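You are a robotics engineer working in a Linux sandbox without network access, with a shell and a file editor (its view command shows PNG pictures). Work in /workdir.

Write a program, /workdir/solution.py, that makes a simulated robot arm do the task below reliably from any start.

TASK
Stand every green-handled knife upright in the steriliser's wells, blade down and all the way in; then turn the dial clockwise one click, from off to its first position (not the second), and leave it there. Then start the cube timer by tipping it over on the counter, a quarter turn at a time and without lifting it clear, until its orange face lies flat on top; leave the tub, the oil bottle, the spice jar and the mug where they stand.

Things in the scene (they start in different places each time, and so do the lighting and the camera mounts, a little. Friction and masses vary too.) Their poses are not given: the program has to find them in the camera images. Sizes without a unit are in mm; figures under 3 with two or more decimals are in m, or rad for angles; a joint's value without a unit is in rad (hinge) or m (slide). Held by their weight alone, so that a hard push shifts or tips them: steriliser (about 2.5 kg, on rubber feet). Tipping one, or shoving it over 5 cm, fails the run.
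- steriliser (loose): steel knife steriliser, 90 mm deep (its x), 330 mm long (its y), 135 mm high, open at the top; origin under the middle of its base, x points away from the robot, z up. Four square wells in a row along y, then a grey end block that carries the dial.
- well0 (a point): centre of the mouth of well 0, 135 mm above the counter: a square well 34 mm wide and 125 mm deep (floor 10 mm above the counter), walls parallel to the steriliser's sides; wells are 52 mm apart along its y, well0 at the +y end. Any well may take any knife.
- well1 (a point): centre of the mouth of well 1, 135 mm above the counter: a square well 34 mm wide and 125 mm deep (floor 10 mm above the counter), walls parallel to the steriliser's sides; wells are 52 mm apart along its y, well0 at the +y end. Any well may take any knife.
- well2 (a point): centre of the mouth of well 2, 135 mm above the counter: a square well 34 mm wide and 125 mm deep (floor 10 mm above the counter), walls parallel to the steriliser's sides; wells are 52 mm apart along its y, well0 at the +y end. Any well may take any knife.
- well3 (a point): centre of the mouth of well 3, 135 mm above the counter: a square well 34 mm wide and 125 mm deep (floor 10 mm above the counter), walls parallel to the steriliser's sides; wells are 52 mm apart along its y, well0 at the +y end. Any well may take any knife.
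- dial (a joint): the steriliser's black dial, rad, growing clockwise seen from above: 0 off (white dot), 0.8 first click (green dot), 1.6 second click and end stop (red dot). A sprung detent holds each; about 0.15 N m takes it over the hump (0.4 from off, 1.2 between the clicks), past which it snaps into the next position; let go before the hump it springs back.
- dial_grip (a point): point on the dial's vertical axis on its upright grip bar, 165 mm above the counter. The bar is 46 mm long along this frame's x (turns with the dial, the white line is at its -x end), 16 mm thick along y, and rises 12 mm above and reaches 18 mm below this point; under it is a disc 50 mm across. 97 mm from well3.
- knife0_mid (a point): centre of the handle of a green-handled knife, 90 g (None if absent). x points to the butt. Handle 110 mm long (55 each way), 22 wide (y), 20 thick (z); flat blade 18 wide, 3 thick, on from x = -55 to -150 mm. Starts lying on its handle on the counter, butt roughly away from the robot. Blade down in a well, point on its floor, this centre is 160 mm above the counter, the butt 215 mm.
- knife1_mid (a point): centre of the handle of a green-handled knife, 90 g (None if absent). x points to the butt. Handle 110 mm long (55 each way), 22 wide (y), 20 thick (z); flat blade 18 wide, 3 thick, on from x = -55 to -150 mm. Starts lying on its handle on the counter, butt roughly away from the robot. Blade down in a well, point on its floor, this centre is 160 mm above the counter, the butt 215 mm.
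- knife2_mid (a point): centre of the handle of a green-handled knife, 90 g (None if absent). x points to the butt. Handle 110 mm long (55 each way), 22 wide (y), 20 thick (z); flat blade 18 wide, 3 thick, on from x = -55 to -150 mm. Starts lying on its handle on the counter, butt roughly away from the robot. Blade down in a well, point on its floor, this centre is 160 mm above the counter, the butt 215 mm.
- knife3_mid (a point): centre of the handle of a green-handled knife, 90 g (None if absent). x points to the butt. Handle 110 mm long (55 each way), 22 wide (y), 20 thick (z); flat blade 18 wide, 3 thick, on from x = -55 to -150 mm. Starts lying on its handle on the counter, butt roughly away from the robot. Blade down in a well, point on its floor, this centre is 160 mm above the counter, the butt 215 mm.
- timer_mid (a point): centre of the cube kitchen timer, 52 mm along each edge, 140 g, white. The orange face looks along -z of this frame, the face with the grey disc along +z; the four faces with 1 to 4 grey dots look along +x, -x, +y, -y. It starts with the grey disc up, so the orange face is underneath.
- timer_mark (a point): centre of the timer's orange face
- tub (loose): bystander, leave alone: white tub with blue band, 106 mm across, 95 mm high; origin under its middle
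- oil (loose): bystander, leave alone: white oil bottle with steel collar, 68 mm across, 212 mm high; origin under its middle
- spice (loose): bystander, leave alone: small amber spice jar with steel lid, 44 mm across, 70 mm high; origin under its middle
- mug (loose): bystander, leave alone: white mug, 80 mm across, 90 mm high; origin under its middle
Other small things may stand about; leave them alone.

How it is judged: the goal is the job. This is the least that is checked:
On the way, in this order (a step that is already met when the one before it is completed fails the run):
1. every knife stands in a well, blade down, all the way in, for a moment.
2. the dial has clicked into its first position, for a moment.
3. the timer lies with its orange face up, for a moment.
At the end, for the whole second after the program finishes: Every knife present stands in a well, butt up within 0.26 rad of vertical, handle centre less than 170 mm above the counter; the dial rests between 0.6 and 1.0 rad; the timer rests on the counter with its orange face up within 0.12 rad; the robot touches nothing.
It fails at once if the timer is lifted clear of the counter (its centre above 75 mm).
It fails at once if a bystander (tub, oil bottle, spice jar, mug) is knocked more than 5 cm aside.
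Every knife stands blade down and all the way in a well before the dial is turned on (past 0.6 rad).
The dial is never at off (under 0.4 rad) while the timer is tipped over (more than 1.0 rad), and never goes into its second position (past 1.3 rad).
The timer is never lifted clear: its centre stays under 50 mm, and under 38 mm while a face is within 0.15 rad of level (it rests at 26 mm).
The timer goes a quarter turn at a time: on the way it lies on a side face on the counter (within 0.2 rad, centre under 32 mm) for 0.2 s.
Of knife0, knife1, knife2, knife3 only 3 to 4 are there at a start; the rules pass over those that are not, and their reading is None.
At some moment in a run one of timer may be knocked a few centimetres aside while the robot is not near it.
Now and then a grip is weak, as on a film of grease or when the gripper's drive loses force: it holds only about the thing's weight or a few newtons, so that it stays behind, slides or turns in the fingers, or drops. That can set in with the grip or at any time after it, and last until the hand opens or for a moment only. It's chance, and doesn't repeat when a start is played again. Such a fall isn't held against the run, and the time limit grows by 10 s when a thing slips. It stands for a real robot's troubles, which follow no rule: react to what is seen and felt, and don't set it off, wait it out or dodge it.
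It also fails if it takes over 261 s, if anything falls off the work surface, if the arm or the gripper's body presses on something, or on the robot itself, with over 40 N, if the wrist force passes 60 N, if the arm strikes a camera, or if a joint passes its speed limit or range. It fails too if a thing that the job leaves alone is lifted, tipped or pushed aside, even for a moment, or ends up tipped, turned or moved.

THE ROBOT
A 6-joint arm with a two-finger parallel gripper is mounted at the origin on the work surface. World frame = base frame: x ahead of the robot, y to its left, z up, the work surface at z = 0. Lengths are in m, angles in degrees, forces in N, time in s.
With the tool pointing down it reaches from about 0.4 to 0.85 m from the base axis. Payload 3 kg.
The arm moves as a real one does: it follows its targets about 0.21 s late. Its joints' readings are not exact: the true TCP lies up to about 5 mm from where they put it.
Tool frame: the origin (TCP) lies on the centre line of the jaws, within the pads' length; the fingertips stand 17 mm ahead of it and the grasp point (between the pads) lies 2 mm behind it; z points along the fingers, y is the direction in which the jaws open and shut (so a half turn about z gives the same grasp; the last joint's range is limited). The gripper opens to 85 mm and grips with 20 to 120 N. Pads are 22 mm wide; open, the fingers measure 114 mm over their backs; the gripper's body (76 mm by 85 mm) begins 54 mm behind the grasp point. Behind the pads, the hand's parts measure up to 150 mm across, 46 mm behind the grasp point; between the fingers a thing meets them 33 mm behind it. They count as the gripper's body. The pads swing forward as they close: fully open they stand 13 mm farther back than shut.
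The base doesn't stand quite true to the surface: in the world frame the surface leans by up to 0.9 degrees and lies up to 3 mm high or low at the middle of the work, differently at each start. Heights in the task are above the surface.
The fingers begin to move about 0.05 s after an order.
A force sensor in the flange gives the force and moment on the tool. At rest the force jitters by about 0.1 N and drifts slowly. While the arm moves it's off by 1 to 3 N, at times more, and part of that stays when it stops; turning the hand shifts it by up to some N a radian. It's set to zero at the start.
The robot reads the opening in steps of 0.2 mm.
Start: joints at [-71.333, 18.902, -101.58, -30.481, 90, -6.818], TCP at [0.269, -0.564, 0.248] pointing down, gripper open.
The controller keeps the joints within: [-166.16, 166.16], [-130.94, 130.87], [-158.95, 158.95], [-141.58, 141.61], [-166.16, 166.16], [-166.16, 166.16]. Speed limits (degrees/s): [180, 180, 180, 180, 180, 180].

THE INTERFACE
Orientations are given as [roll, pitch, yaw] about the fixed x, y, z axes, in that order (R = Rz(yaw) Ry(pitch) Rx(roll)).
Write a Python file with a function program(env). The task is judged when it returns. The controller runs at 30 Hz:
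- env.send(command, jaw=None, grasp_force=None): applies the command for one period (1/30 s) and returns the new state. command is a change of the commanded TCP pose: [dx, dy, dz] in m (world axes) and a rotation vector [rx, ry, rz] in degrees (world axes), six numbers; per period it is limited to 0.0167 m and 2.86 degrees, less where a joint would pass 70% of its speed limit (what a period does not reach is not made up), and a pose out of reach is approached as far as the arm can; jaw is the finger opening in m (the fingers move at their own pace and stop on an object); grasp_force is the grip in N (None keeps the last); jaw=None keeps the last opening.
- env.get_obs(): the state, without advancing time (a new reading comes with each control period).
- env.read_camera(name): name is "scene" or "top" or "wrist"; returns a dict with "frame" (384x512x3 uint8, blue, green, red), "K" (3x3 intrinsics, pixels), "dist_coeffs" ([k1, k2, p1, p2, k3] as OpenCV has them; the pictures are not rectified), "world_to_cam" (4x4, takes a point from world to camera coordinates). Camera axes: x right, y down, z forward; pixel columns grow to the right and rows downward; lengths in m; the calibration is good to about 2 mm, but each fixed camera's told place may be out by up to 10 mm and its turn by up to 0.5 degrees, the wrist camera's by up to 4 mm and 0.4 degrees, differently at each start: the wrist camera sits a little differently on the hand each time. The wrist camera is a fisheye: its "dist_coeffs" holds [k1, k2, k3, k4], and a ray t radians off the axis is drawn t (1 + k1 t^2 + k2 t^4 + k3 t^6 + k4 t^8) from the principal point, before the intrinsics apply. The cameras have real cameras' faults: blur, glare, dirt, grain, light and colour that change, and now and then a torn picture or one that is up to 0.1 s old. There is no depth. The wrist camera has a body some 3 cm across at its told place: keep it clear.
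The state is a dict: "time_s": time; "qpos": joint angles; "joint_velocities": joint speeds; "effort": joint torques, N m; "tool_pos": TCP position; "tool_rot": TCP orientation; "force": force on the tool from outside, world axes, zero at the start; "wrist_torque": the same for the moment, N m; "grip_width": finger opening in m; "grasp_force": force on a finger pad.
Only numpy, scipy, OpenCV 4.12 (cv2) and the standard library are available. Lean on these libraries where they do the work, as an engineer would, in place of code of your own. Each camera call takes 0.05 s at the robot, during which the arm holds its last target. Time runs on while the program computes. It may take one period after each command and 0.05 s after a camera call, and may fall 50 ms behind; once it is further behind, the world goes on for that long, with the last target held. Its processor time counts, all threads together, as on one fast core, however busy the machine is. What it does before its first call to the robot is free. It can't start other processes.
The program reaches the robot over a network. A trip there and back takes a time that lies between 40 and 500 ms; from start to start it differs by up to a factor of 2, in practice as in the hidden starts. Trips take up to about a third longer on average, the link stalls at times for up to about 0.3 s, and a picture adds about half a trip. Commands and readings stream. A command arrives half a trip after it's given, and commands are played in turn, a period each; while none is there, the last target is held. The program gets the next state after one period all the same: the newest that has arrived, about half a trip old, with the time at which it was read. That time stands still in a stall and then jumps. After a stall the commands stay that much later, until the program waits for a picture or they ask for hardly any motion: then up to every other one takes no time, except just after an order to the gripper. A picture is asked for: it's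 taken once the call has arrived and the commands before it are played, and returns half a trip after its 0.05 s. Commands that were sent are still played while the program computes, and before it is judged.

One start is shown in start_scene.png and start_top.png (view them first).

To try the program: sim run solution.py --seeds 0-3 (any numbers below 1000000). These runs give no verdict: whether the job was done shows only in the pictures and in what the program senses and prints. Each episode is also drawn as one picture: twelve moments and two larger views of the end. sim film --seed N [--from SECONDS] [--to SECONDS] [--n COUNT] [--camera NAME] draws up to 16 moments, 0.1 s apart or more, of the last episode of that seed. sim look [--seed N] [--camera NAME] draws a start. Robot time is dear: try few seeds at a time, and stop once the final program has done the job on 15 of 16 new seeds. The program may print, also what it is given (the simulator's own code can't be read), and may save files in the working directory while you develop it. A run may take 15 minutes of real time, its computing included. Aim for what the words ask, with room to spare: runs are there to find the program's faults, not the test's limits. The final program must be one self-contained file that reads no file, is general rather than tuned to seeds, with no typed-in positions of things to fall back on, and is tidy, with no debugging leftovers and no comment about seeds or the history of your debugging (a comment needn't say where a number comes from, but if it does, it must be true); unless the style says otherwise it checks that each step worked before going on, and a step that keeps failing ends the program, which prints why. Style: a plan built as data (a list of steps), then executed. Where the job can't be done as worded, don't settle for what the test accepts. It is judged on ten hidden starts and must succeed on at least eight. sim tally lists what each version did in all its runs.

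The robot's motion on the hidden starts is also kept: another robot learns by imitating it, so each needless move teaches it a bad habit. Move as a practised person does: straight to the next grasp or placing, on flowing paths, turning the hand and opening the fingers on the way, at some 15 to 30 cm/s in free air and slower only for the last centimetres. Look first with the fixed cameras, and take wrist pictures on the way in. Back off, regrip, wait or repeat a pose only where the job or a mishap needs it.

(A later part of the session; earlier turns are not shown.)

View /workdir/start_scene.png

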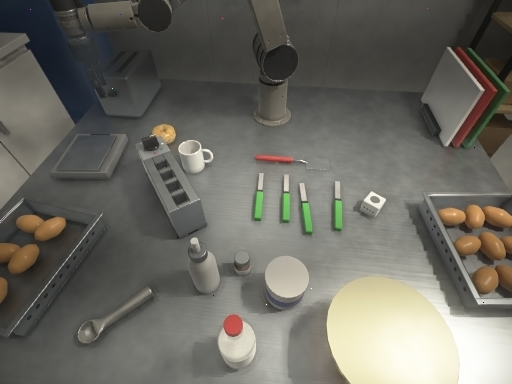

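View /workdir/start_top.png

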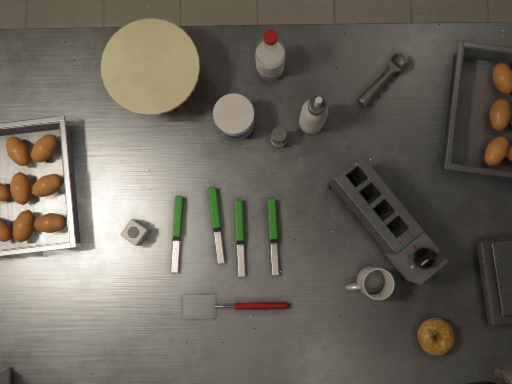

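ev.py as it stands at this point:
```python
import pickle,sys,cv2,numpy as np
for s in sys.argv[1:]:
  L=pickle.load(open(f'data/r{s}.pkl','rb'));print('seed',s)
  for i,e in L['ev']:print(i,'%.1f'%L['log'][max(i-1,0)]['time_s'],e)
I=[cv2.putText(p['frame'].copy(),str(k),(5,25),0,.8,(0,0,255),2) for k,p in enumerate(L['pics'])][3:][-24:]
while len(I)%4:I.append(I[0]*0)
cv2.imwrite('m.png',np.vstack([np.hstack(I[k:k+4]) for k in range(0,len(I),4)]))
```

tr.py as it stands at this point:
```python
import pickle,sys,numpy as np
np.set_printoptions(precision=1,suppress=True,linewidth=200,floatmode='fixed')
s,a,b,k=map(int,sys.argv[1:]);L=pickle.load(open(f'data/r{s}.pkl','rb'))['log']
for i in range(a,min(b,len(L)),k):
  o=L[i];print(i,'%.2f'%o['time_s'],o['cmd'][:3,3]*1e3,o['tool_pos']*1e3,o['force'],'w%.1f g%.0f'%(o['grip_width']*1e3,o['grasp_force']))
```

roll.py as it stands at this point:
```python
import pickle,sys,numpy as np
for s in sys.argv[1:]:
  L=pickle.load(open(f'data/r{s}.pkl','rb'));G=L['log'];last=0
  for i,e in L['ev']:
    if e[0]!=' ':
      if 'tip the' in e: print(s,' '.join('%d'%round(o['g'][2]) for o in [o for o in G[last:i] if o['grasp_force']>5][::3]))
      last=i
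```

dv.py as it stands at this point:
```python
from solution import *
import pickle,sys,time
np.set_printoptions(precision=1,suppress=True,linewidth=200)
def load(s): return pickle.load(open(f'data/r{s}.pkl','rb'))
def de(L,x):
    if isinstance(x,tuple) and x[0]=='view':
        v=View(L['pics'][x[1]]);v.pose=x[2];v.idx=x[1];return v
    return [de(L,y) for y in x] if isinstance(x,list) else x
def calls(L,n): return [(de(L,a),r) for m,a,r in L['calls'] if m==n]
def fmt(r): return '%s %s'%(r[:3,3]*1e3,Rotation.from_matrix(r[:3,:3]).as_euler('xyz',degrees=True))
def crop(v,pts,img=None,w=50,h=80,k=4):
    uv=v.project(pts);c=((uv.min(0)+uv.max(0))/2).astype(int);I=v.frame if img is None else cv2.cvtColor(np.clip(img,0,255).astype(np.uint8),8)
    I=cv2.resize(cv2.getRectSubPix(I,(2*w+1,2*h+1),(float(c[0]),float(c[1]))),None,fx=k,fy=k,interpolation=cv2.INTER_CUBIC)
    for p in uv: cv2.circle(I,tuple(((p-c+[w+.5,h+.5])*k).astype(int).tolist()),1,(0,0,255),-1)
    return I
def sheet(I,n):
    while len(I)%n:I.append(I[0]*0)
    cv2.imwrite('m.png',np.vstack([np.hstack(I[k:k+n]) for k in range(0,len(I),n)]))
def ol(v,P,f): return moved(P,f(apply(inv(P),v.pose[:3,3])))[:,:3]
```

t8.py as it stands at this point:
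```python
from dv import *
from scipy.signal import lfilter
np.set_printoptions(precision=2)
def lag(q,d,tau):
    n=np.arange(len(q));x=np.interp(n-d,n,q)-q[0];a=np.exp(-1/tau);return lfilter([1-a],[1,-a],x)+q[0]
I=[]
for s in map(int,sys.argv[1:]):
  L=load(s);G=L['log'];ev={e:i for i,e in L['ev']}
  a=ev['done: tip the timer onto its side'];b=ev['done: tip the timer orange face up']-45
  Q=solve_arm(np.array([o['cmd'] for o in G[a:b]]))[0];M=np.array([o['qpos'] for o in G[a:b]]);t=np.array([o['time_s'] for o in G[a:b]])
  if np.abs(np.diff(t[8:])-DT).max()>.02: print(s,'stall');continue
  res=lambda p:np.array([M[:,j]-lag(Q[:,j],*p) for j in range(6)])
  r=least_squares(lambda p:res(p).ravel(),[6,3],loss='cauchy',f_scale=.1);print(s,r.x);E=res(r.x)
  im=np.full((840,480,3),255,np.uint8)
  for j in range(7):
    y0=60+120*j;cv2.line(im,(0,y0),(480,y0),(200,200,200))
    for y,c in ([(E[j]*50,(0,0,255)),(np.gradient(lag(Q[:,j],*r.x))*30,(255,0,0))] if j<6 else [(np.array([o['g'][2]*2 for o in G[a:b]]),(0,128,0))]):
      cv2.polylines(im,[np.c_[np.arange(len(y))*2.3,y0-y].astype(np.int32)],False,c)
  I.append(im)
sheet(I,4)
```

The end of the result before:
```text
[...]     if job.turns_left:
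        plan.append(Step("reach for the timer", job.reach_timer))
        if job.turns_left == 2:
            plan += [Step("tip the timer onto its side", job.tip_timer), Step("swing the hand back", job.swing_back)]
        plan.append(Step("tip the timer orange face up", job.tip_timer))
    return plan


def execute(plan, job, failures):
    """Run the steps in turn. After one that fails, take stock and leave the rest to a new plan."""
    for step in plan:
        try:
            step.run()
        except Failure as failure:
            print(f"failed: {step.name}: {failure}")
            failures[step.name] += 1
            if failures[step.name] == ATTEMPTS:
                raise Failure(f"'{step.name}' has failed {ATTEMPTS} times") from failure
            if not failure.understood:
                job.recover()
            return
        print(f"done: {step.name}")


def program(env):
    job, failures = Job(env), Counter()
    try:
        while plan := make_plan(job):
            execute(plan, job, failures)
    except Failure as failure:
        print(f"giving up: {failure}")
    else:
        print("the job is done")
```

```bash
cd /workdir && python3 ev.py 27 | tail -15; python3 tr.py 27 1150 1400 5; python3 roll.py 22 23 24 25 26 27; sim film --seed 27 --from 43 --to 50 --n 16
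```

View /workdir/m.png

```text
523 19.1    find_timer_near #8 [489.6 364.7  26. ] [ 0.   0.  52.5] 0.91
523 19.1    fit_held_knife #9 [-0.8 -0.  -0.1] [ 0.  -0.2 -0. ] 1.00
594 22.0 done: stand knife 2 in a well
674 24.7    fit_knife #11 [558.9 234.7  15. ] [ 0.   0.  -2.9] 0.91
729 26.6 done: pick up knife 3
812 29.4    fit_held_knife #12 [-1.1 -0.  -0. ] [-0.  -0.1 -0. ] 1.00
883 32.0 done: stand knife 3 in a well
933 33.8    find_timer_near #15 [495.8 368.8  26. ] [ 0.   0.  49.6] 0.99
1027 37.0    read_dial #16 47.50 9.35
1027 37.0 done: turn the dial one click
1138 40.9    find_timer_near #17 [500.7 369.1  30.3] [ 0.   0.  48.9] 0.92
1187 42.6 done: reach for the timer
1327 47.3    match_disc #18 0.00 0.30
1327 47.3 done: tip the timer onto its side
1393 49.6 done: swing the hand back
1150 41.43 [454.5 406.1  99.0] [448.8 408.6 113.1] [0.3 1.2 3.1] w85.0 g0
1155 41.60 [461.8 402.2  81.9] [449.9 409.7 105.2] [-0.3  2.5  3.3] w85.0 g0
1160 41.77 [469.4 396.4  68.9] [456.4 406.2  90.6] [0.5 2.2 2.7] w85.0 g0
1165 41.93 [477.1 389.7  57.9] [464.5 400.2  76.3] [0.4 1.6 1.6] w85.0 g0
1170 42.10 [484.8 383.0  46.9] [472.3 393.9  64.3] [0.2 1.1 3.5] w85.0 g0
1175 42.27 [491.7 377.0  37.1] [480.1 387.3  53.2] [0.5 1.9 3.5] w85.0 g0
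1180 42.43 [494.3 374.7  33.2] [487.5 380.7  42.9] [-0.2  1.3  3.4] w85.0 g0
1185 42.60 [494.4 374.6  33.1] [492.4 376.1  36.5] [0.8 2.1 3.2] w85.0 g0
1190 42.77 [495.0 374.1  34.0] [494.1 374.5  34.6] [0.2 2.0 3.2] w81.7 g0
1195 42.93 [496.0 373.2  35.4] [494.6 373.9  32.3] [-0.2  1.6  2.5] w72.0 g0
1200 43.10 [496.4 372.8  36.0] [496.9 374.5  34.8] [-0.1  0.7  2.8] w72.0 g0
1205 43.27 [496.4 372.8  36.0] [497.3 373.5  36.9] [0.9 1.3 1.8] w63.0 g0
1210 43.43 [496.4 372.8  36.0] [497.0 373.1  37.2] [0.7 2.2 2.8] w52.1 g22
1215 43.60 [497.1 373.4  33.5] [496.7 372.9  37.0] [1.0 2.4 0.6] w51.8 g29
1220 43.77 [496.8 372.5  35.2] [496.6 372.7  36.7] [0.9 2.1 2.4] w51.9 g6
1225 43.93 [497.8 371.7  36.2] [496.7 372.6  35.4] [0.6 2.1 3.6] w51.9 g5
1230 44.10 [499.6 370.1  38.2] [497.3 372.0  35.4] [0.1 1.6 1.8] w51.9 g5
1235 44.27 [502.1 367.9  40.6] [498.7 370.6  37.0] [-0.6  3.2  1.3] w51.9 g5
1240 44.43 [505.1 365.3  42.8] [501.0 368.7  39.1] [-0.2  2.1  1.1] w51.9 g5
1245 44.60 [509.6 363.5  45.9] [503.8 366.3  41.3] [-1.0  1.8  1.3] w51.9 g5
1250 44.77 [514.6 361.8  48.8] [507.1 363.9  43.5] [-0.4  2.8  1.5] w51.9 g4
1255 44.93 [518.1 358.7  49.6] [509.3 360.5  44.2] [-0.8  1.4 -0.1] w51.9 g5
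1260 45.10 [521.6 355.7  49.9] [512.5 357.7  45.2] [-1.0  1.1  1.0] w51.9 g5
1265 45.27 [525.1 352.6  49.7] [516.0 354.9  45.9] [-0.7  2.0  0.5] w51.9 g5
1270 45.43 [528.6 349.5  48.9] [519.4 352.0  45.9] [-0.1  2.8 -0.2] w51.9 g5
1275 45.60 [532.0 346.4  47.7] [522.8 349.1  45.4] [-0.6  2.8 -0.5] w51.9 g5
1280 45.77 [533.7 342.8  41.0] [526.1 346.1  44.2] [-1.3  2.3  0.5] w51.9 g5
1285 45.93 [536.8 340.0  38.7] [529.4 343.2  42.8] [-1.9  2.5 -0.8] w51.9 g6
1290 46.10 [539.8 337.3  35.9] [533.2 340.5  42.2] [-2.1  3.1  2.6] w51.4 g27
1295 46.27 [542.5 334.9  33.0] [537.0 338.7  40.9] [-4.8  0.1 14.0] w51.4 g28
1300 46.43 [544.4 333.1  31.0] [540.7 336.8  39.3] [-6.4 -0.4 25.1] w51.4 g28
1305 46.60 [545.5 332.1  30.0] [543.5 335.1  37.7] [-7.4 -0.7 30.3] w51.4 g29
1310 46.77 [545.2 331.5  31.0] [545.2 333.6  36.4] [-4.7  1.7 24.7] w51.4 g28
1315 46.93 [544.2 331.2  32.5] [545.3 332.8  36.0] [ 1.9  7.0 13.0] w51.4 g27
1320 47.10 [544.2 331.2  32.5] [544.1 331.5  35.9] [1.4 4.4 7.7] w51.4 g27
1325 47.27 [544.2 331.2  32.5] [543.1 331.0  34.9] [-1.3  3.2 -1.6] w73.6 g0
1330 47.56 [544.2 331.2  33.0] [543.8 331.1  33.5] [-1.2  2.9 -1.6] w85.0 g0
1335 47.73 [544.3 331.1  35.6] [544.0 330.7  33.2] [-2.6  2.6 -2.6] w85.0 g0
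1340 47.89 [544.1 331.3  39.5] [546.4 326.7  31.2] [-1.0  2.3 -2.3] w85.0 g0
1345 48.06 [543.1 332.2  42.6] [546.8 326.3  33.4] [-0.8  3.5 -1.8] w85.0 g0
1350 48.23 [541.3 333.7  44.5] [546.2 327.1  36.0] [-0.2  2.2 -1.8] w85.0 g0
1355 48.39 [539.0 335.7  45.2] [544.8 328.4  38.0] [-0.0  0.9 -1.1] w85.0 g0
1360 48.56 [536.7 337.7  44.4] [544.8 330.9  44.0] [ 0.3  0.9 -0.1] w85.0 g0
1365 48.73 [534.8 339.4  42.2] [543.1 333.0  45.0] [-0.0  0.9  0.5] w85.0 g0
1370 48.89 [533.6 340.4  39.1] [541.3 334.9  43.5] [-0.4  1.4  0.4] w85.0 g0
1375 49.06 [533.3 340.7  35.8] [539.9 336.2  40.9] [1.1 2.1 2.5] w85.0 g0
1380 49.23 [533.5 340.5  33.6] [536.2 334.7  34.9] [0.9 2.0 1.6] w85.0 g0
1385 49.39 [533.6 340.4  33.1] [535.8 335.1  32.7] [-0.2  2.4  2.1] w85.0 g0
1390 49.56 [533.6 340.4  33.1] [535.7 335.2  32.4] [1.4 0.8 5.8] w85.0 g0
1395 49.85 [525.6 348.7  33.7] [534.1 338.6  33.1] [0.8 0.9 3.7] w85.0 g0
22 -1 -2 -2 -2 -2 4 13 12 12 11 11 10 10 8 8 8 13 10 1 1 2 5 8 9 11 13 17 15 9 11 13 15 14 12 9 5 3
22 0 -2 -1 -2 -2 2 12 12 13 15 16 18 19 20 21 21 21 23 29 17 8 12 17 24 21 17 17 20 22 20 18 17 15 14 11 9 9
23 -1 -2 -2 -2 -2 -2 2 10 10 10 11 13 15 14 15 16 16 9 12 13 16 20 23 25 24 23 22 21 23 16 9 12 12 12 10 5 3
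23 -1 -1 -2 -2 -2 -2 7 10 10 11 11 13 11 6 7 7 8 9 12 18 19 19 18 17 17 18 16 20 18 8 9 11 11 11 10 4 0
24 -1 -2 -3 -3 -3 -3 7 10 11 10 10 9 8 7 6 5 5 6 8 3 -2 0 2 5 7 9 15 11 5 8 9 8 8 8 9 7 4
24 -1 -2 -3 -3 -3 -2 3 9 9 8 9 10 11 11 15 16 18 22 22 25 28 31 35 39
25 1 -1 -2 -2 -1 -1 8 16 18 16 14 13 11 10 8 7 7 7 6 7 16 5 -2 -2 -1 8 10 12 12 13 13 12 12 11 10 6 6
25 -1 -1 -1 -1 -1 1 12 14 16 17 17 17 16 16 15 14 16 14 12 14 15 17 27 25 12 13 13 15 17 18 16 16 15 14 12 7 6
26 0 0 1 7 15 11 10 9 8 8 8 8 9 9 10 10 10 10 11 19 4 -1 1 1 3 5 5 6 6 6 7 6 3 3 6 3 4
26 -1 -2 -2 -2 3 12 10 9 8 7 7 7 5 4 4 3 2 3 11 5 -2 -2 -2 -3 -2 -3 -2 0 1 2 2 3 2 1 3 5 4
27 0 1 1 0 0 1 0 -1 -2 -1 -1 -1 -1 -1 -1 -1 -1 0 -1 -1 -1 0 0 -1 -1 1 9 17 24 29 29 26 24 15 10
picture: /workdir/pics/part_2_27.png
```

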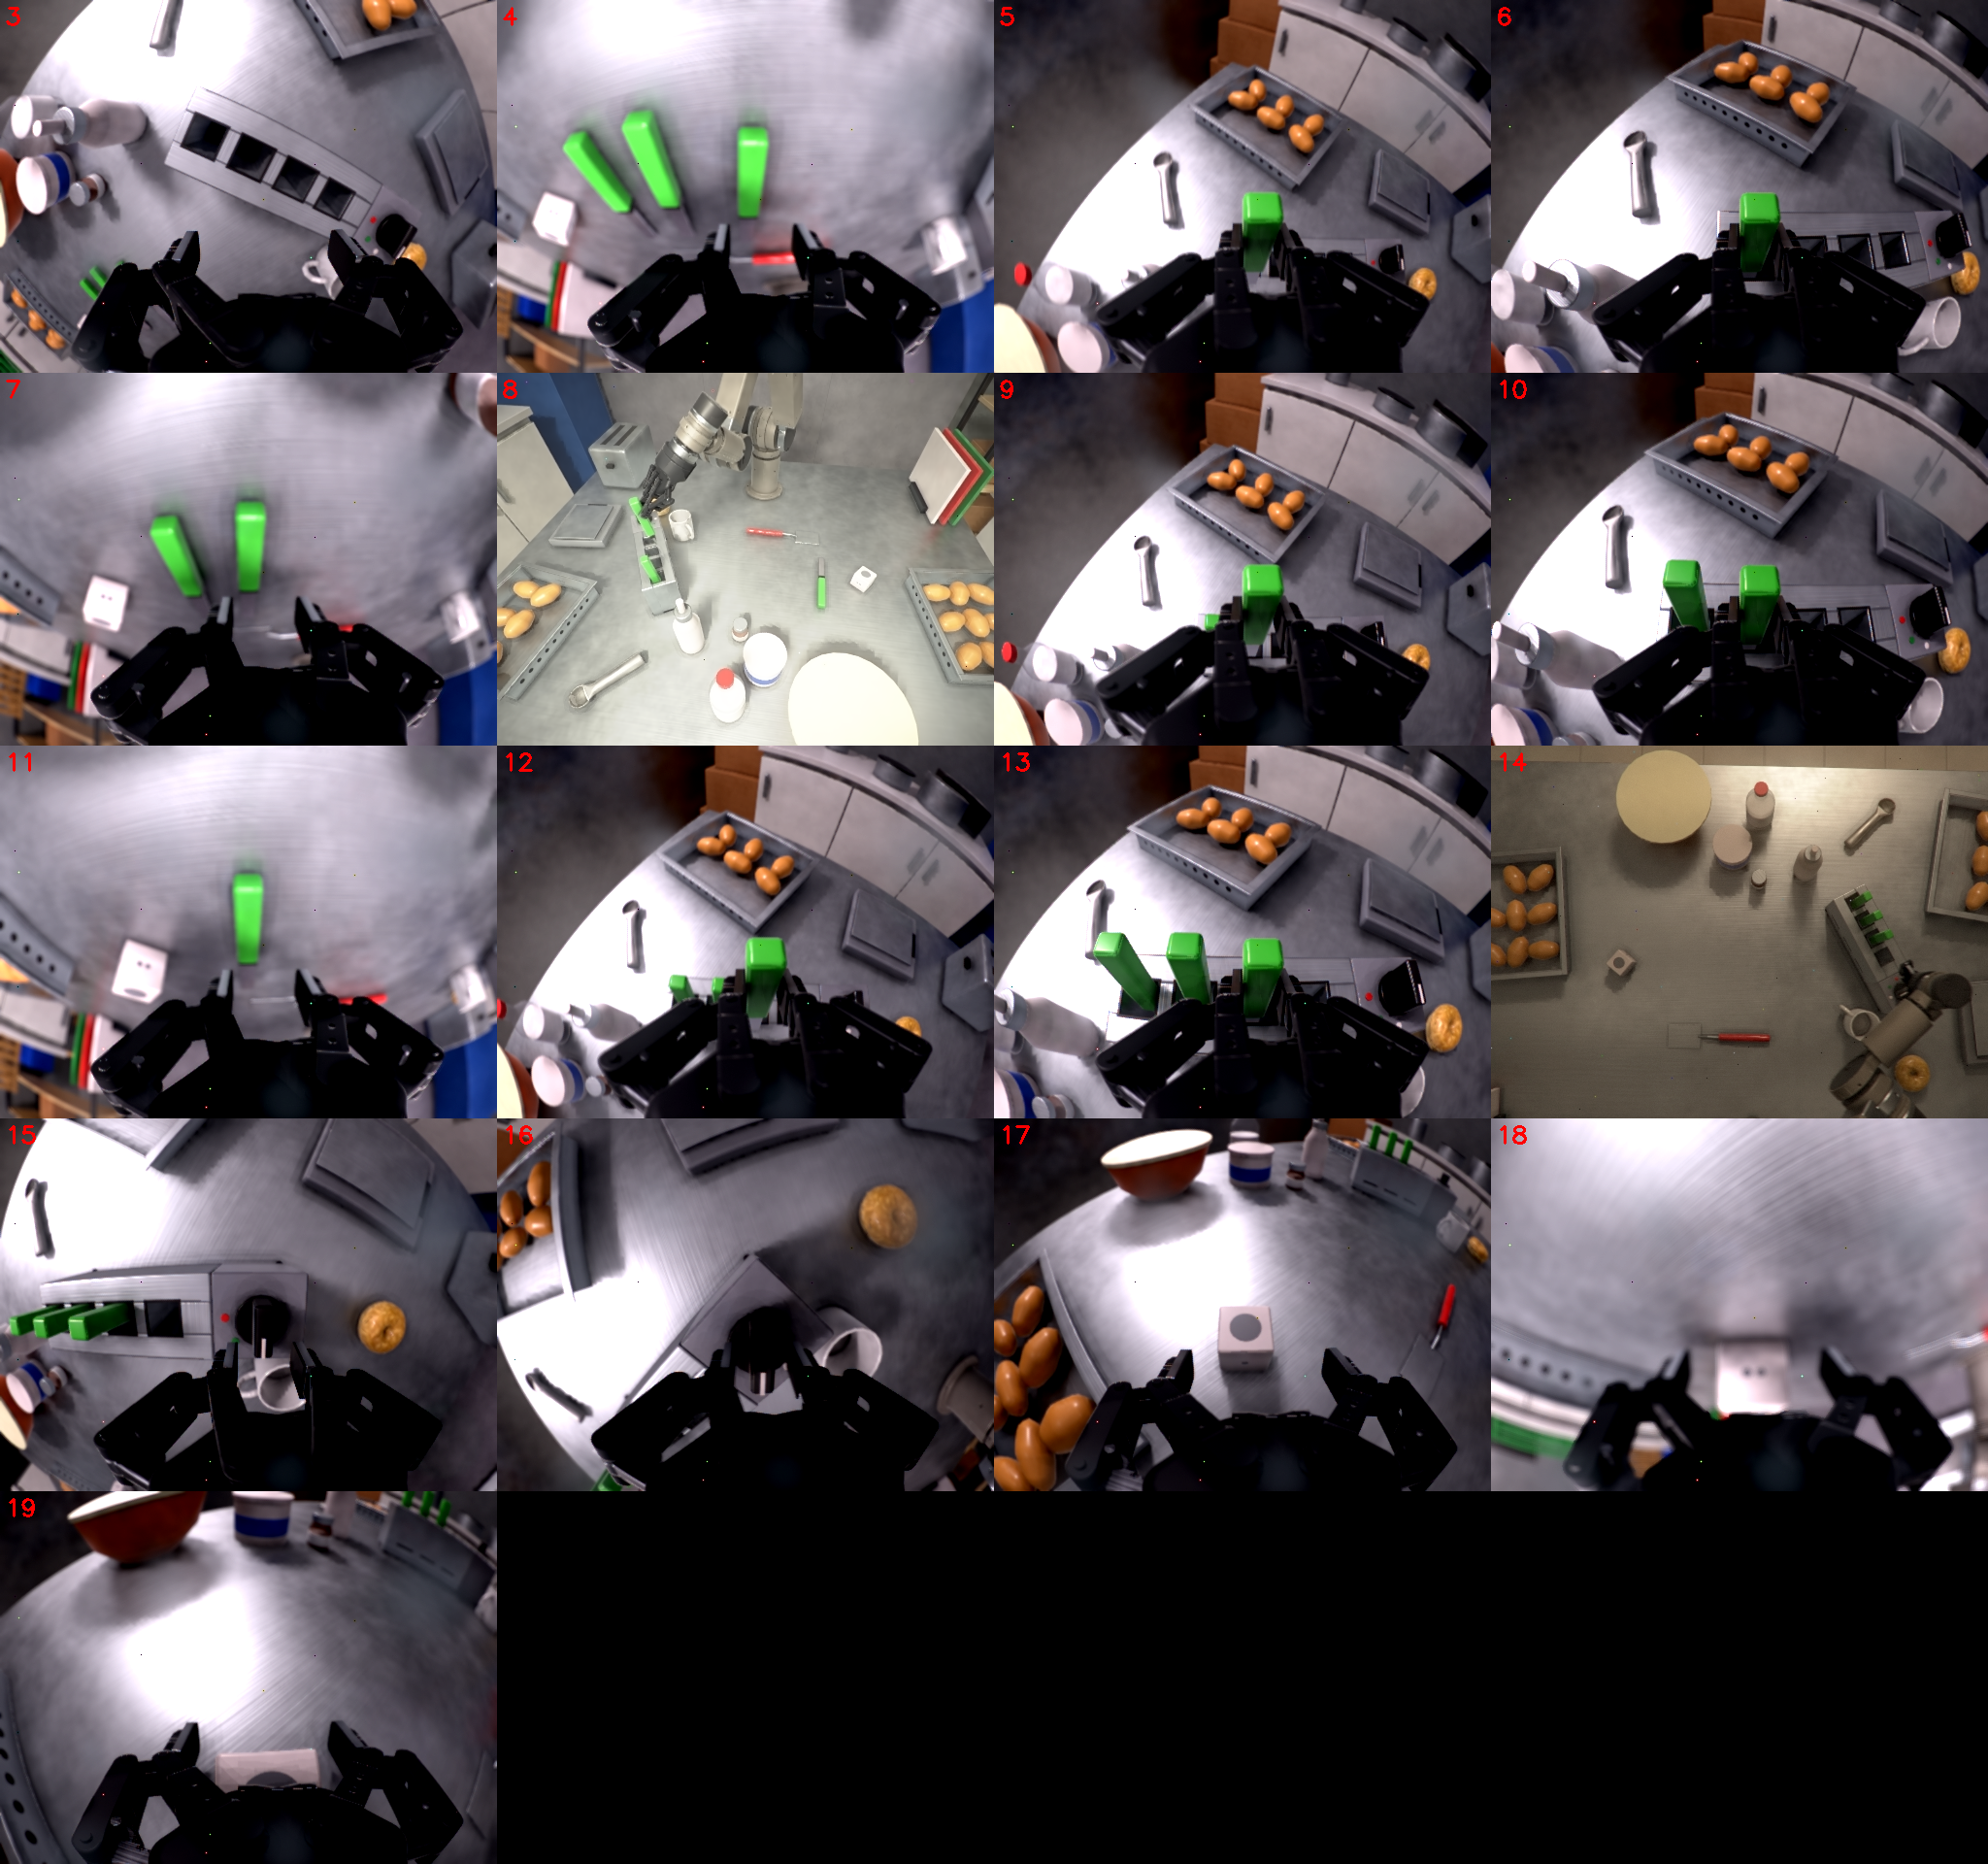

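```bash
cd /workdir && python3 ev.py 24 | tail -42; cat > t8.py <<'E'
from dv import *
for s in sys.argv[1:]:
  L=load(s);G=L['log'];last=0
  for i,e in L['ev']:
    if e[0]!=' ':
      if 'tip the' in e:
        K=[k for k in range(last,i) if G[k]['jaw']==0]
        k0=[k for k in K if G[k]['grasp_force']>5][0]+1
        k1=[k for k in range(last,i) if G[k]['grasp_force']>5][-1]
        d=unit((G[K[-1]]['cmd']-G[K[0]]['cmd'])[:3,3]*[1,1,0])
        f=lambda k,c:np.array([(G[k]['tool_pos']-G[c]['cmd'][:3,3])@v for v in (d,Z)])*1e3
        print(s,'grasp err',f(k0,K[0]),'release err',f(k1,K[-1]),'dz cmd %.1f meas %.1f'%(1e3*(G[K[-1]]['cmd']-G[K[0]]['cmd'])[2,3],1e3*(G[k1]['tool_pos']-G[k0]['tool_pos'])[2]),'camz %.2f'%G[k0]['cmd'][2,0],'head %.0f'%heading(d),e)
      last=i
E
python3 t8.py 20 21 22 23 24 25 26
```

View /workdir/m.png

```text
961 35.1    find_timer_near #15 [420.9 366.7  26. ] [ 0.   0.  30.2] 0.98
961 35.1    fit_held_knife #16 [-0.3 -0.  -0.4] [-0.  -0.8  0. ] 1.00
1024 37.6 done: stand knife 3 in a well
1108 40.4    fit_knife #18 [522.4 237.5  13.7] [0. 0. 1.] 0.91
1164 42.4 done: pick up knife 4
1249 45.2    fit_held_knife #19 [-0.5 -0.  -0.4] [ 0.  -0.5  0. ] 0.00
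1255 45.6    find_held_knife #21 [12.  0.  0.] [ 0.  0. -0.] 0.74
1255 45.6    fit_held_knife #21 [-15.2  -0.    1.9] [-0.   4.1 -0. ] 1.00
1432 52.1 done: stand knife 4 in a well
1485 54.0    find_timer_near #24 [365.5 392.7  26. ] [ 0.   0.  29.4] 0.94
1579 57.2    read_dial #25 47.50 0.72
1579 57.2    read_dial #26 42.50 0.63
1579 57.2    read_dial #27 42.50 0.62
1579 57.2 failed: turn the dial one click: the wrist camera cannot make out the dial's white line
1586 57.8    find_knives #29 
1586 57.8    find_timer_near #29 [365.5 392.7  26. ] [ 0.   0.  29.5] 0.91
1629 59.6    find_timer_near #31 [365.5 392.7  26. ] [ 0.   0.  29.2] 0.91
1629 59.6    read_dial #31 45.00 4.34
1629 59.6    read_dial #31 42.50 6.25
1629 59.6 done: turn the dial one click
1736 63.3    find_timer_near #32 [369.3 396.5  29.8] [ 0.   0.  27.6] 0.29
1742 63.6    find_timer_near #33 [369.4 396.7  29.7] [ 0.   0.  28.4] 0.30
1748 64.0    find_timer_near #34 [369.4 396.6  29.8] [ 0.   0.  27.9] 0.28
1748 64.0 failed: reach for the timer: the wrist camera cannot make out the timer
1825 66.7    find_timer #36 [365.5 392.7  26. ] [ 0.   0.  29.5] 0.94
1892 69.2    find_timer_near #37 [369.4 396.7  29.8] [ 0.   0.  28.1] 0.30
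1898 69.5    find_timer_near #38 [369.3 396.8  29.7] [ 0.   0.  27.9] 0.38
1904 69.9    find_timer_near #39 [369.3 396.7  29.8] [ 0.  0. 28.] 0.28
1904 69.9 failed: reach for the timer: the wrist camera cannot make out the timer
1981 72.6    find_timer #41 [365.5 392.7  26. ] [ 0.   0.  29.5] 0.94
2048 75.1    find_timer_near #42 [369.4 396.8  29.8] [ 0.   0.  28.3] 0.30
2054 75.5    find_timer_near #43 [369.5 396.6  29.8] [ 0.   0.  28.2] 0.58
2103 77.2 done: reach for the timer
2243 81.9    match_disc #44 0.00 0.67
2243 81.9 done: tip the timer onto its side
2303 84.0 done: swing the hand back
2400 87.2 failed: tip the timer orange face up: the timer jams against the counter
2461 89.3    find_timer_near #46 [425.5 280.8  29.6] [ 0.   0.  12.4] 0.41
2461 89.3    find_timer_near #46 [427.8 289.8  29.5] [ 0.   0.  28.5] 0.58
2461 89.3    find_timer_near #46 [423.4 281.5  29.7] [ 0.   0.  30.1] 0.97
2461 89.3    find_timer_near #46 [421.7 282.1  29.7] [ 0.   0.  30.2] 1.00
2461 89.3 the job is done
20 grasp err [0.3 0.1] release err [-0.2  2.2] dz cmd -0.2 meas 1.9 camz 0.57 head -74 done: tip the timer onto its side
20 grasp err [-0.   0.3] release err [-0.5  1.2] dz cmd 1.8 meas 2.7 camz 0.57 head -74 done: tip the timer orange face up
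21 grasp err [ 0.3 -0.2] release err [-0.1 -0.1] dz cmd 2.6 meas 2.7 camz 0.71 head -51 done: tip the timer onto its side
21 grasp err [-0.6 -0. ] release err [-0.1  0.3] dz cmd 4.6 meas 4.9 camz 0.71 head -51 done: tip the timer orange face up
22 grasp err [ 0.3 -0.1] release err [0.1 1.4] dz cmd -2.6 meas -1.1 camz 0.57 head -73 done: tip the timer onto its side
22 grasp err [-0.5 -0.1] release err [-0.1  1.1] dz cmd 1.7 meas 2.9 camz 0.57 head -73 done: tip the timer orange face up
23 grasp err [ 0.3 -0.3] release err [-0.3 -0.4] dz cmd 2.1 meas 2.1 camz 0.71 head -44 done: tip the timer onto its side
23 grasp err [-0.6 -0.1] release err [-0.1  0.3] dz cmd 0.7 meas 1.0 camz 0.71 head -44 done: tip the timer orange face up
24 grasp err [ 0.5 -0.5] release err [-0.1  1.8] dz cmd -2.5 meas -0.3 camz 0.71 head -62 done: tip the timer onto its side
24 grasp err [-0.6 -0.1] release err [-4.1  6.1] dz cmd 7.9 meas 14.0 camz 0.71 head -66 failed: tip the timer orange face up: the timer jams against the counter
25 grasp err [ 0.4 -0.2] release err [-0.5  0.7] dz cmd -2.8 meas -2.0 camz 0.57 head -63 done: tip the timer onto its side
25 grasp err [-0.5 -0.3] release err [-0.1  0.8] dz cmd 0.6 meas 1.7 camz 0.57 head -63 done: tip the timer orange face up
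26 grasp err [0.2 0.8] release err [0.  2.7] dz cmd -1.7 meas 0.3 camz 0.71 head -95 done: tip the timer onto its side
26 grasp err [-1.1 -0.2] release err [-0.1  2. ] dz cmd -4.5 meas -2.2 camz 0.71 head -95 done: tip the timer orange face up
```

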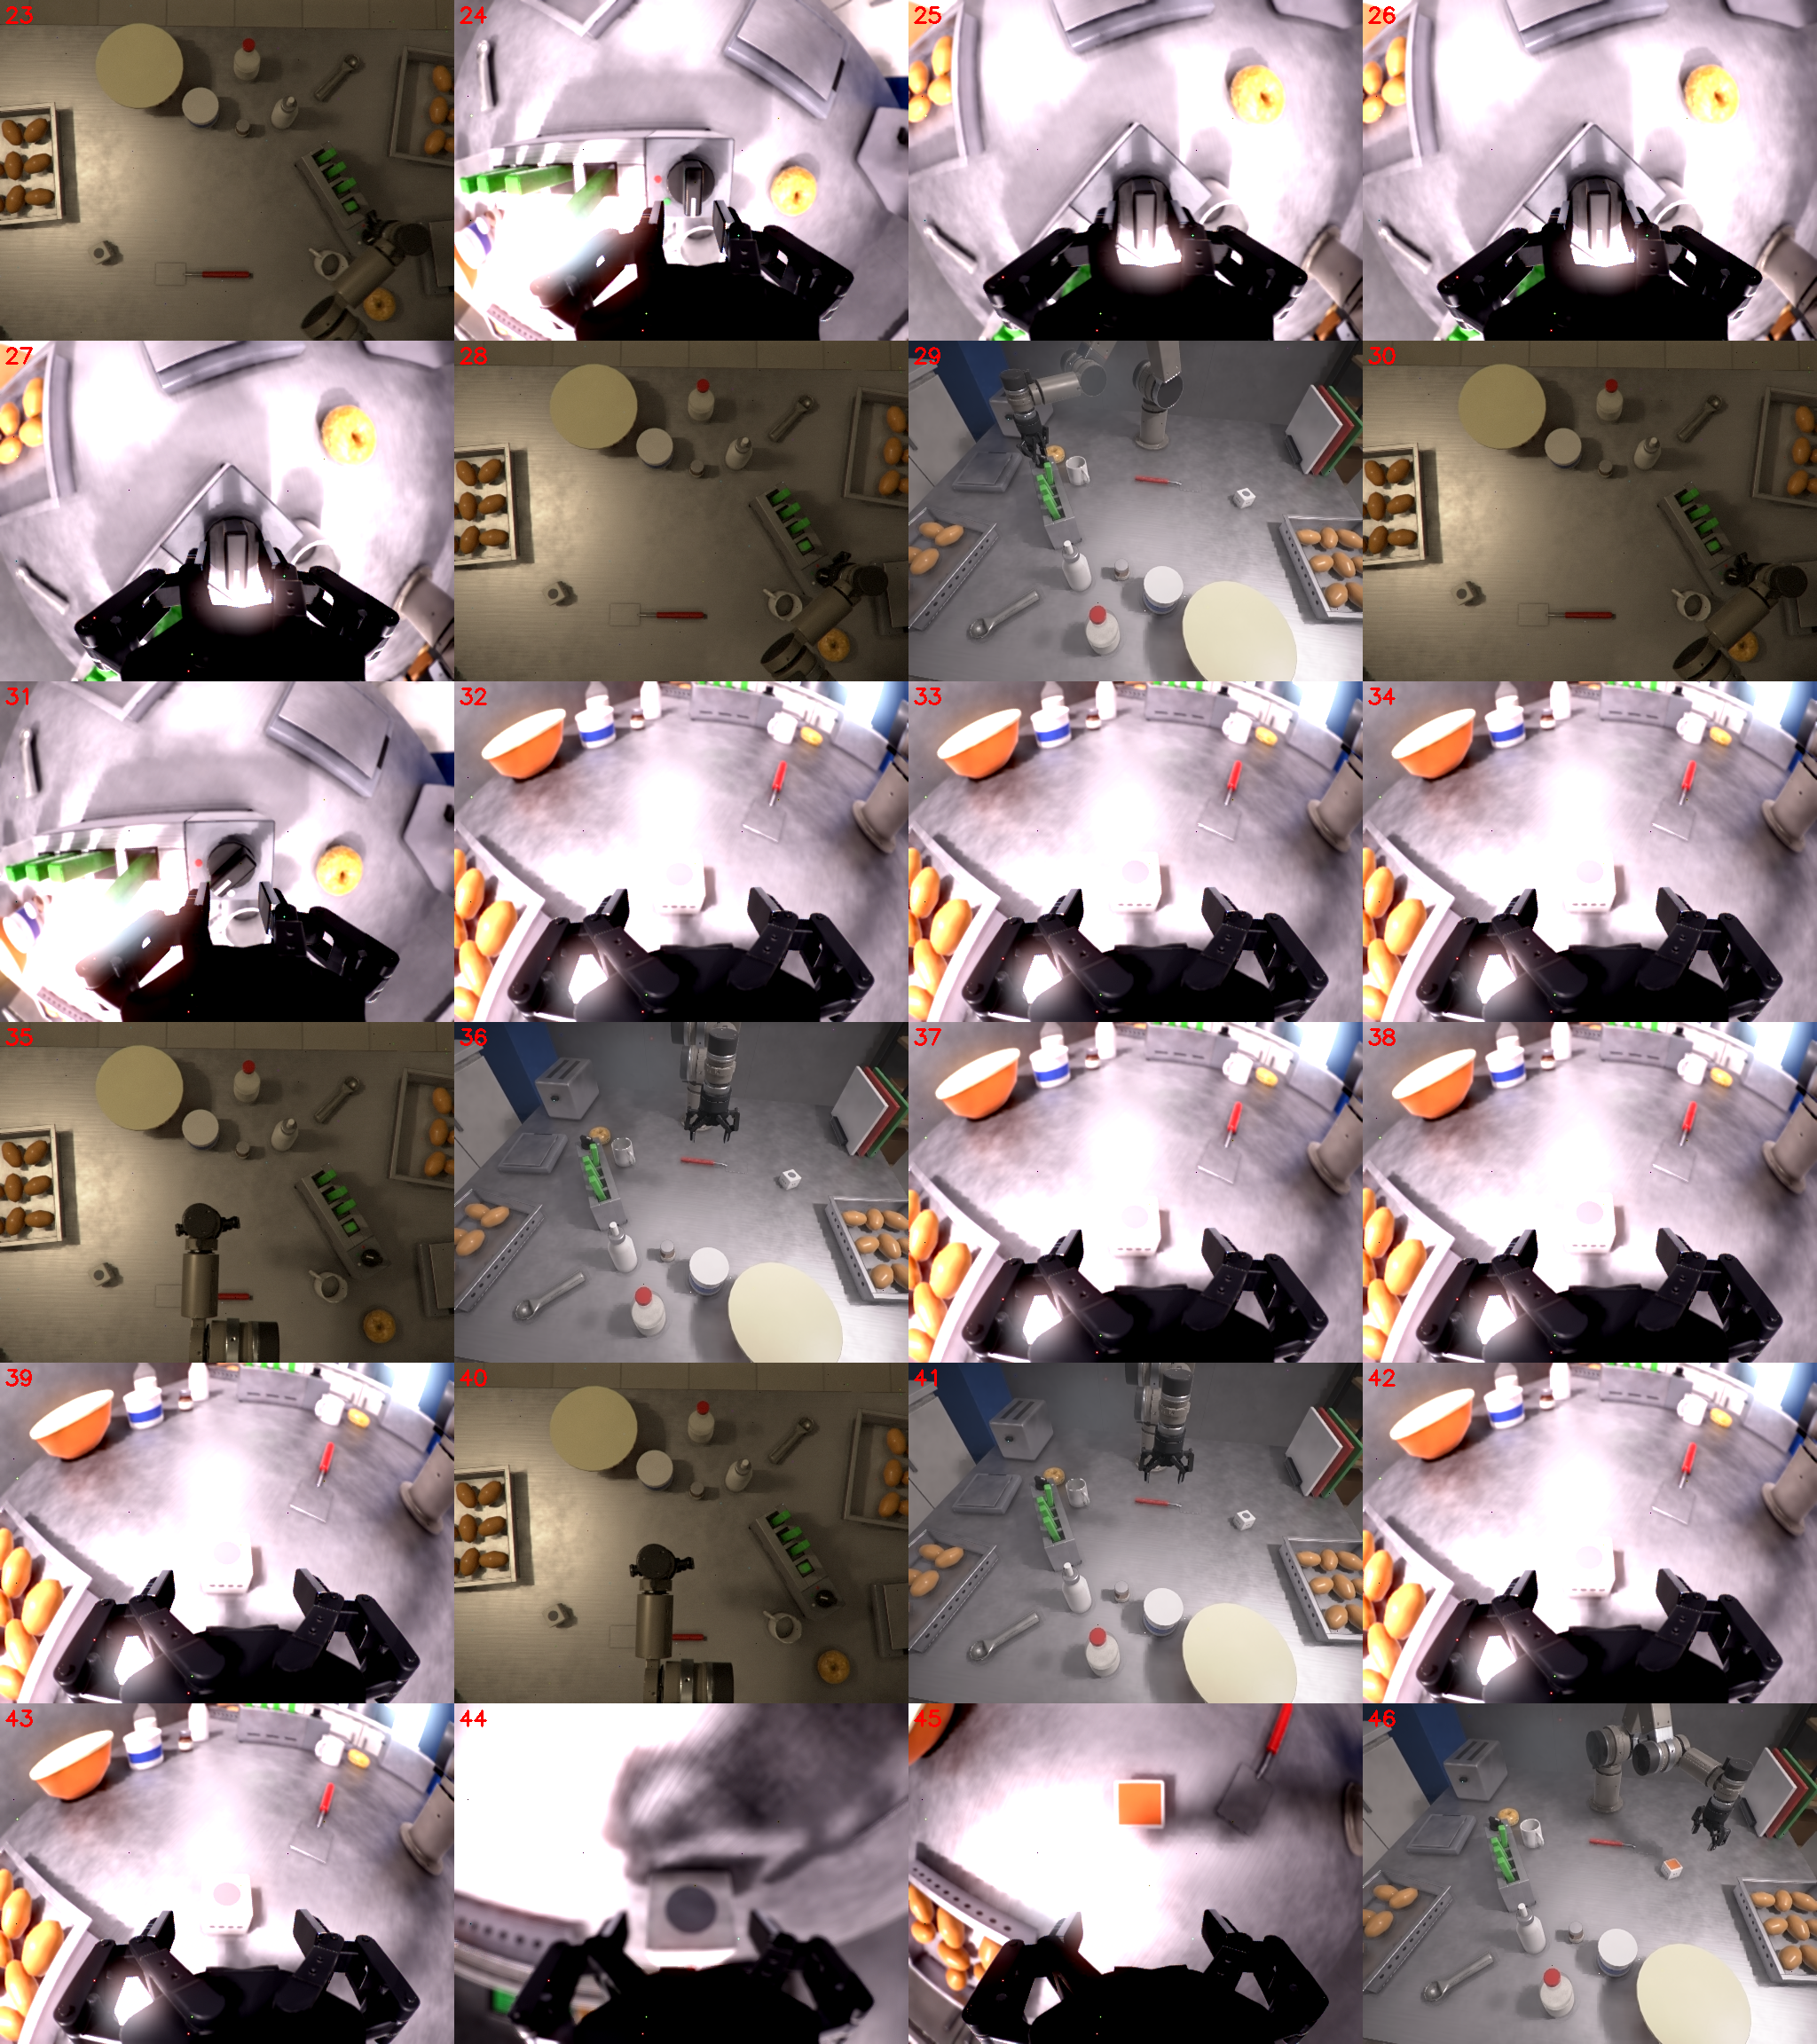

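```bash
cd /workdir && python3 tr.py 24 2300 2402 4; cat jt.py; cat > t9.py <<'E'
from dv import *
L=load(24);I=[]
for a,r in calls(L,'fit_held_knife')[-3:]:
    v,tool,held=a
    I+=[crop(v,ol(v,tool@held,handle_outline)),crop(v,ol(v,tool@r[0],handle_outline),v.green*20)]
sheet(I,4)
E
python3 t9.py
```

View /workdir/m.png

```text
2300 83.94 [390.1 358.2  32.6] [392.3 355.4  34.9] [-1.1  0.7 -1.6] w85.0 g0
2304 84.08 [390.3 357.9  32.8] [392.2 355.7  34.0] [-1.0  0.4 -1.4] w85.0 g0
2308 84.21 [390.8 357.0  34.0] [392.1 356.0  33.8] [-0.6  0.4 -2.0] w73.1 g0
2312 84.34 [391.3 356.0  35.2] [392.3 356.7  34.3] [-0.5 -0.4 -3.0] w72.0 g0
2316 84.47 [391.4 355.8  35.4] [390.3 358.7  33.5] [-0.8  0.2 -1.6] w72.0 g0
2320 84.61 [391.4 355.8  35.4] [389.5 357.4  33.4] [-0.9  0.9 -2.0] w65.3 g0
2324 84.74 [391.4 355.8  35.4] [390.3 356.5  34.7] [-0.6  0.9 -2.3] w55.9 g0
2328 84.88 [391.4 355.8  35.4] [390.8 356.0  35.3] [-1.0  0.6 -3.1] w52.1 g22
2332 85.01 [390.2 354.3  30.2] [391.0 355.6  35.5] [-0.4  0.6 -4.6] w52.1 g22
2336 85.14 [391.5 355.3  34.1] [391.3 355.6  35.7] [-0.5  1.3 -4.1] w52.1 g22
2340 85.28 [392.1 354.6  35.2] [391.6 355.6  35.7] [-0.6  1.0 -3.6] w52.1 g22
2344 85.41 [392.8 353.1  36.5] [392.0 355.0  35.5] [-2.5  1.5  4.7] w52.1 g22
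2348 85.54 [394.0 351.1  38.5] [392.7 353.7  34.9] [-1.2  3.1  9.6] w51.9 g20
2352 85.67 [395.3 348.5  40.7] [393.0 351.8  35.4] [-2.1  2.6  8.1] w51.8 g21
2356 85.81 [396.8 345.7  42.7] [394.1 349.7  37.2] [-2.9  3.7  9.3] w51.8 g21
2360 85.94 [398.4 342.8  44.4] [395.5 347.2  39.2] [-2.6  3.4  9.1] w51.8 g21
2364 86.08 [400.0 339.8  45.9] [397.0 344.5  41.2] [-3.5  2.3 11.0] w51.8 g20
2368 86.21 [401.7 336.7  47.1] [398.7 341.8  43.1] [-4.4  2.6 16.4] w51.8 g21
2372 86.34 [403.4 333.5  48.1] [400.4 339.0  44.8] [-4.7  1.3 18.9] w51.8 g21
2376 86.47 [405.1 330.3  48.7] [402.2 336.1  46.2] [-4.5  1.5 21.3] w51.8 g21
2380 86.61 [406.8 327.1  49.2] [404.0 333.1  47.4] [-7.2 -0.1 25.6] w51.8 g22
2384 86.74 [408.5 323.9  49.3] [405.8 330.1  48.4] [-6.9 -1.8 27.5] w51.8 g22
2388 86.88 [408.6 320.0  46.5] [407.8 327.0  49.1] [-4.9 -2.4 30.7] w51.8 g22
2392 87.01 [408.7 316.3  43.3] [409.6 324.0  49.3] [-5.7 -3.4 39.7] w51.8 g23
2396 87.14 [409.3 320.7  49.6] [410.9 320.4  49.0] [ 0.4 -1.6  1.0] w55.4 g0
2400 87.28 [409.6 324.0  54.3] [409.8 318.6  47.2] [-0.3 -0.3 -0.4] w74.1 g0
from dv import *
np.set_printoptions(precision=2,floatmode='fixed',sign=' ')
s,a,b,k=map(int,sys.argv[1:]);G=load(s)['log']
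Q=solve_arm(np.array([o['cmd'] for o in G]))[0]
for i in range(a,b,k):print(i,'%.2f'%G[i]['time_s'],Q[i],G[i]['qpos'],G[i]['effort'].round(1))
```

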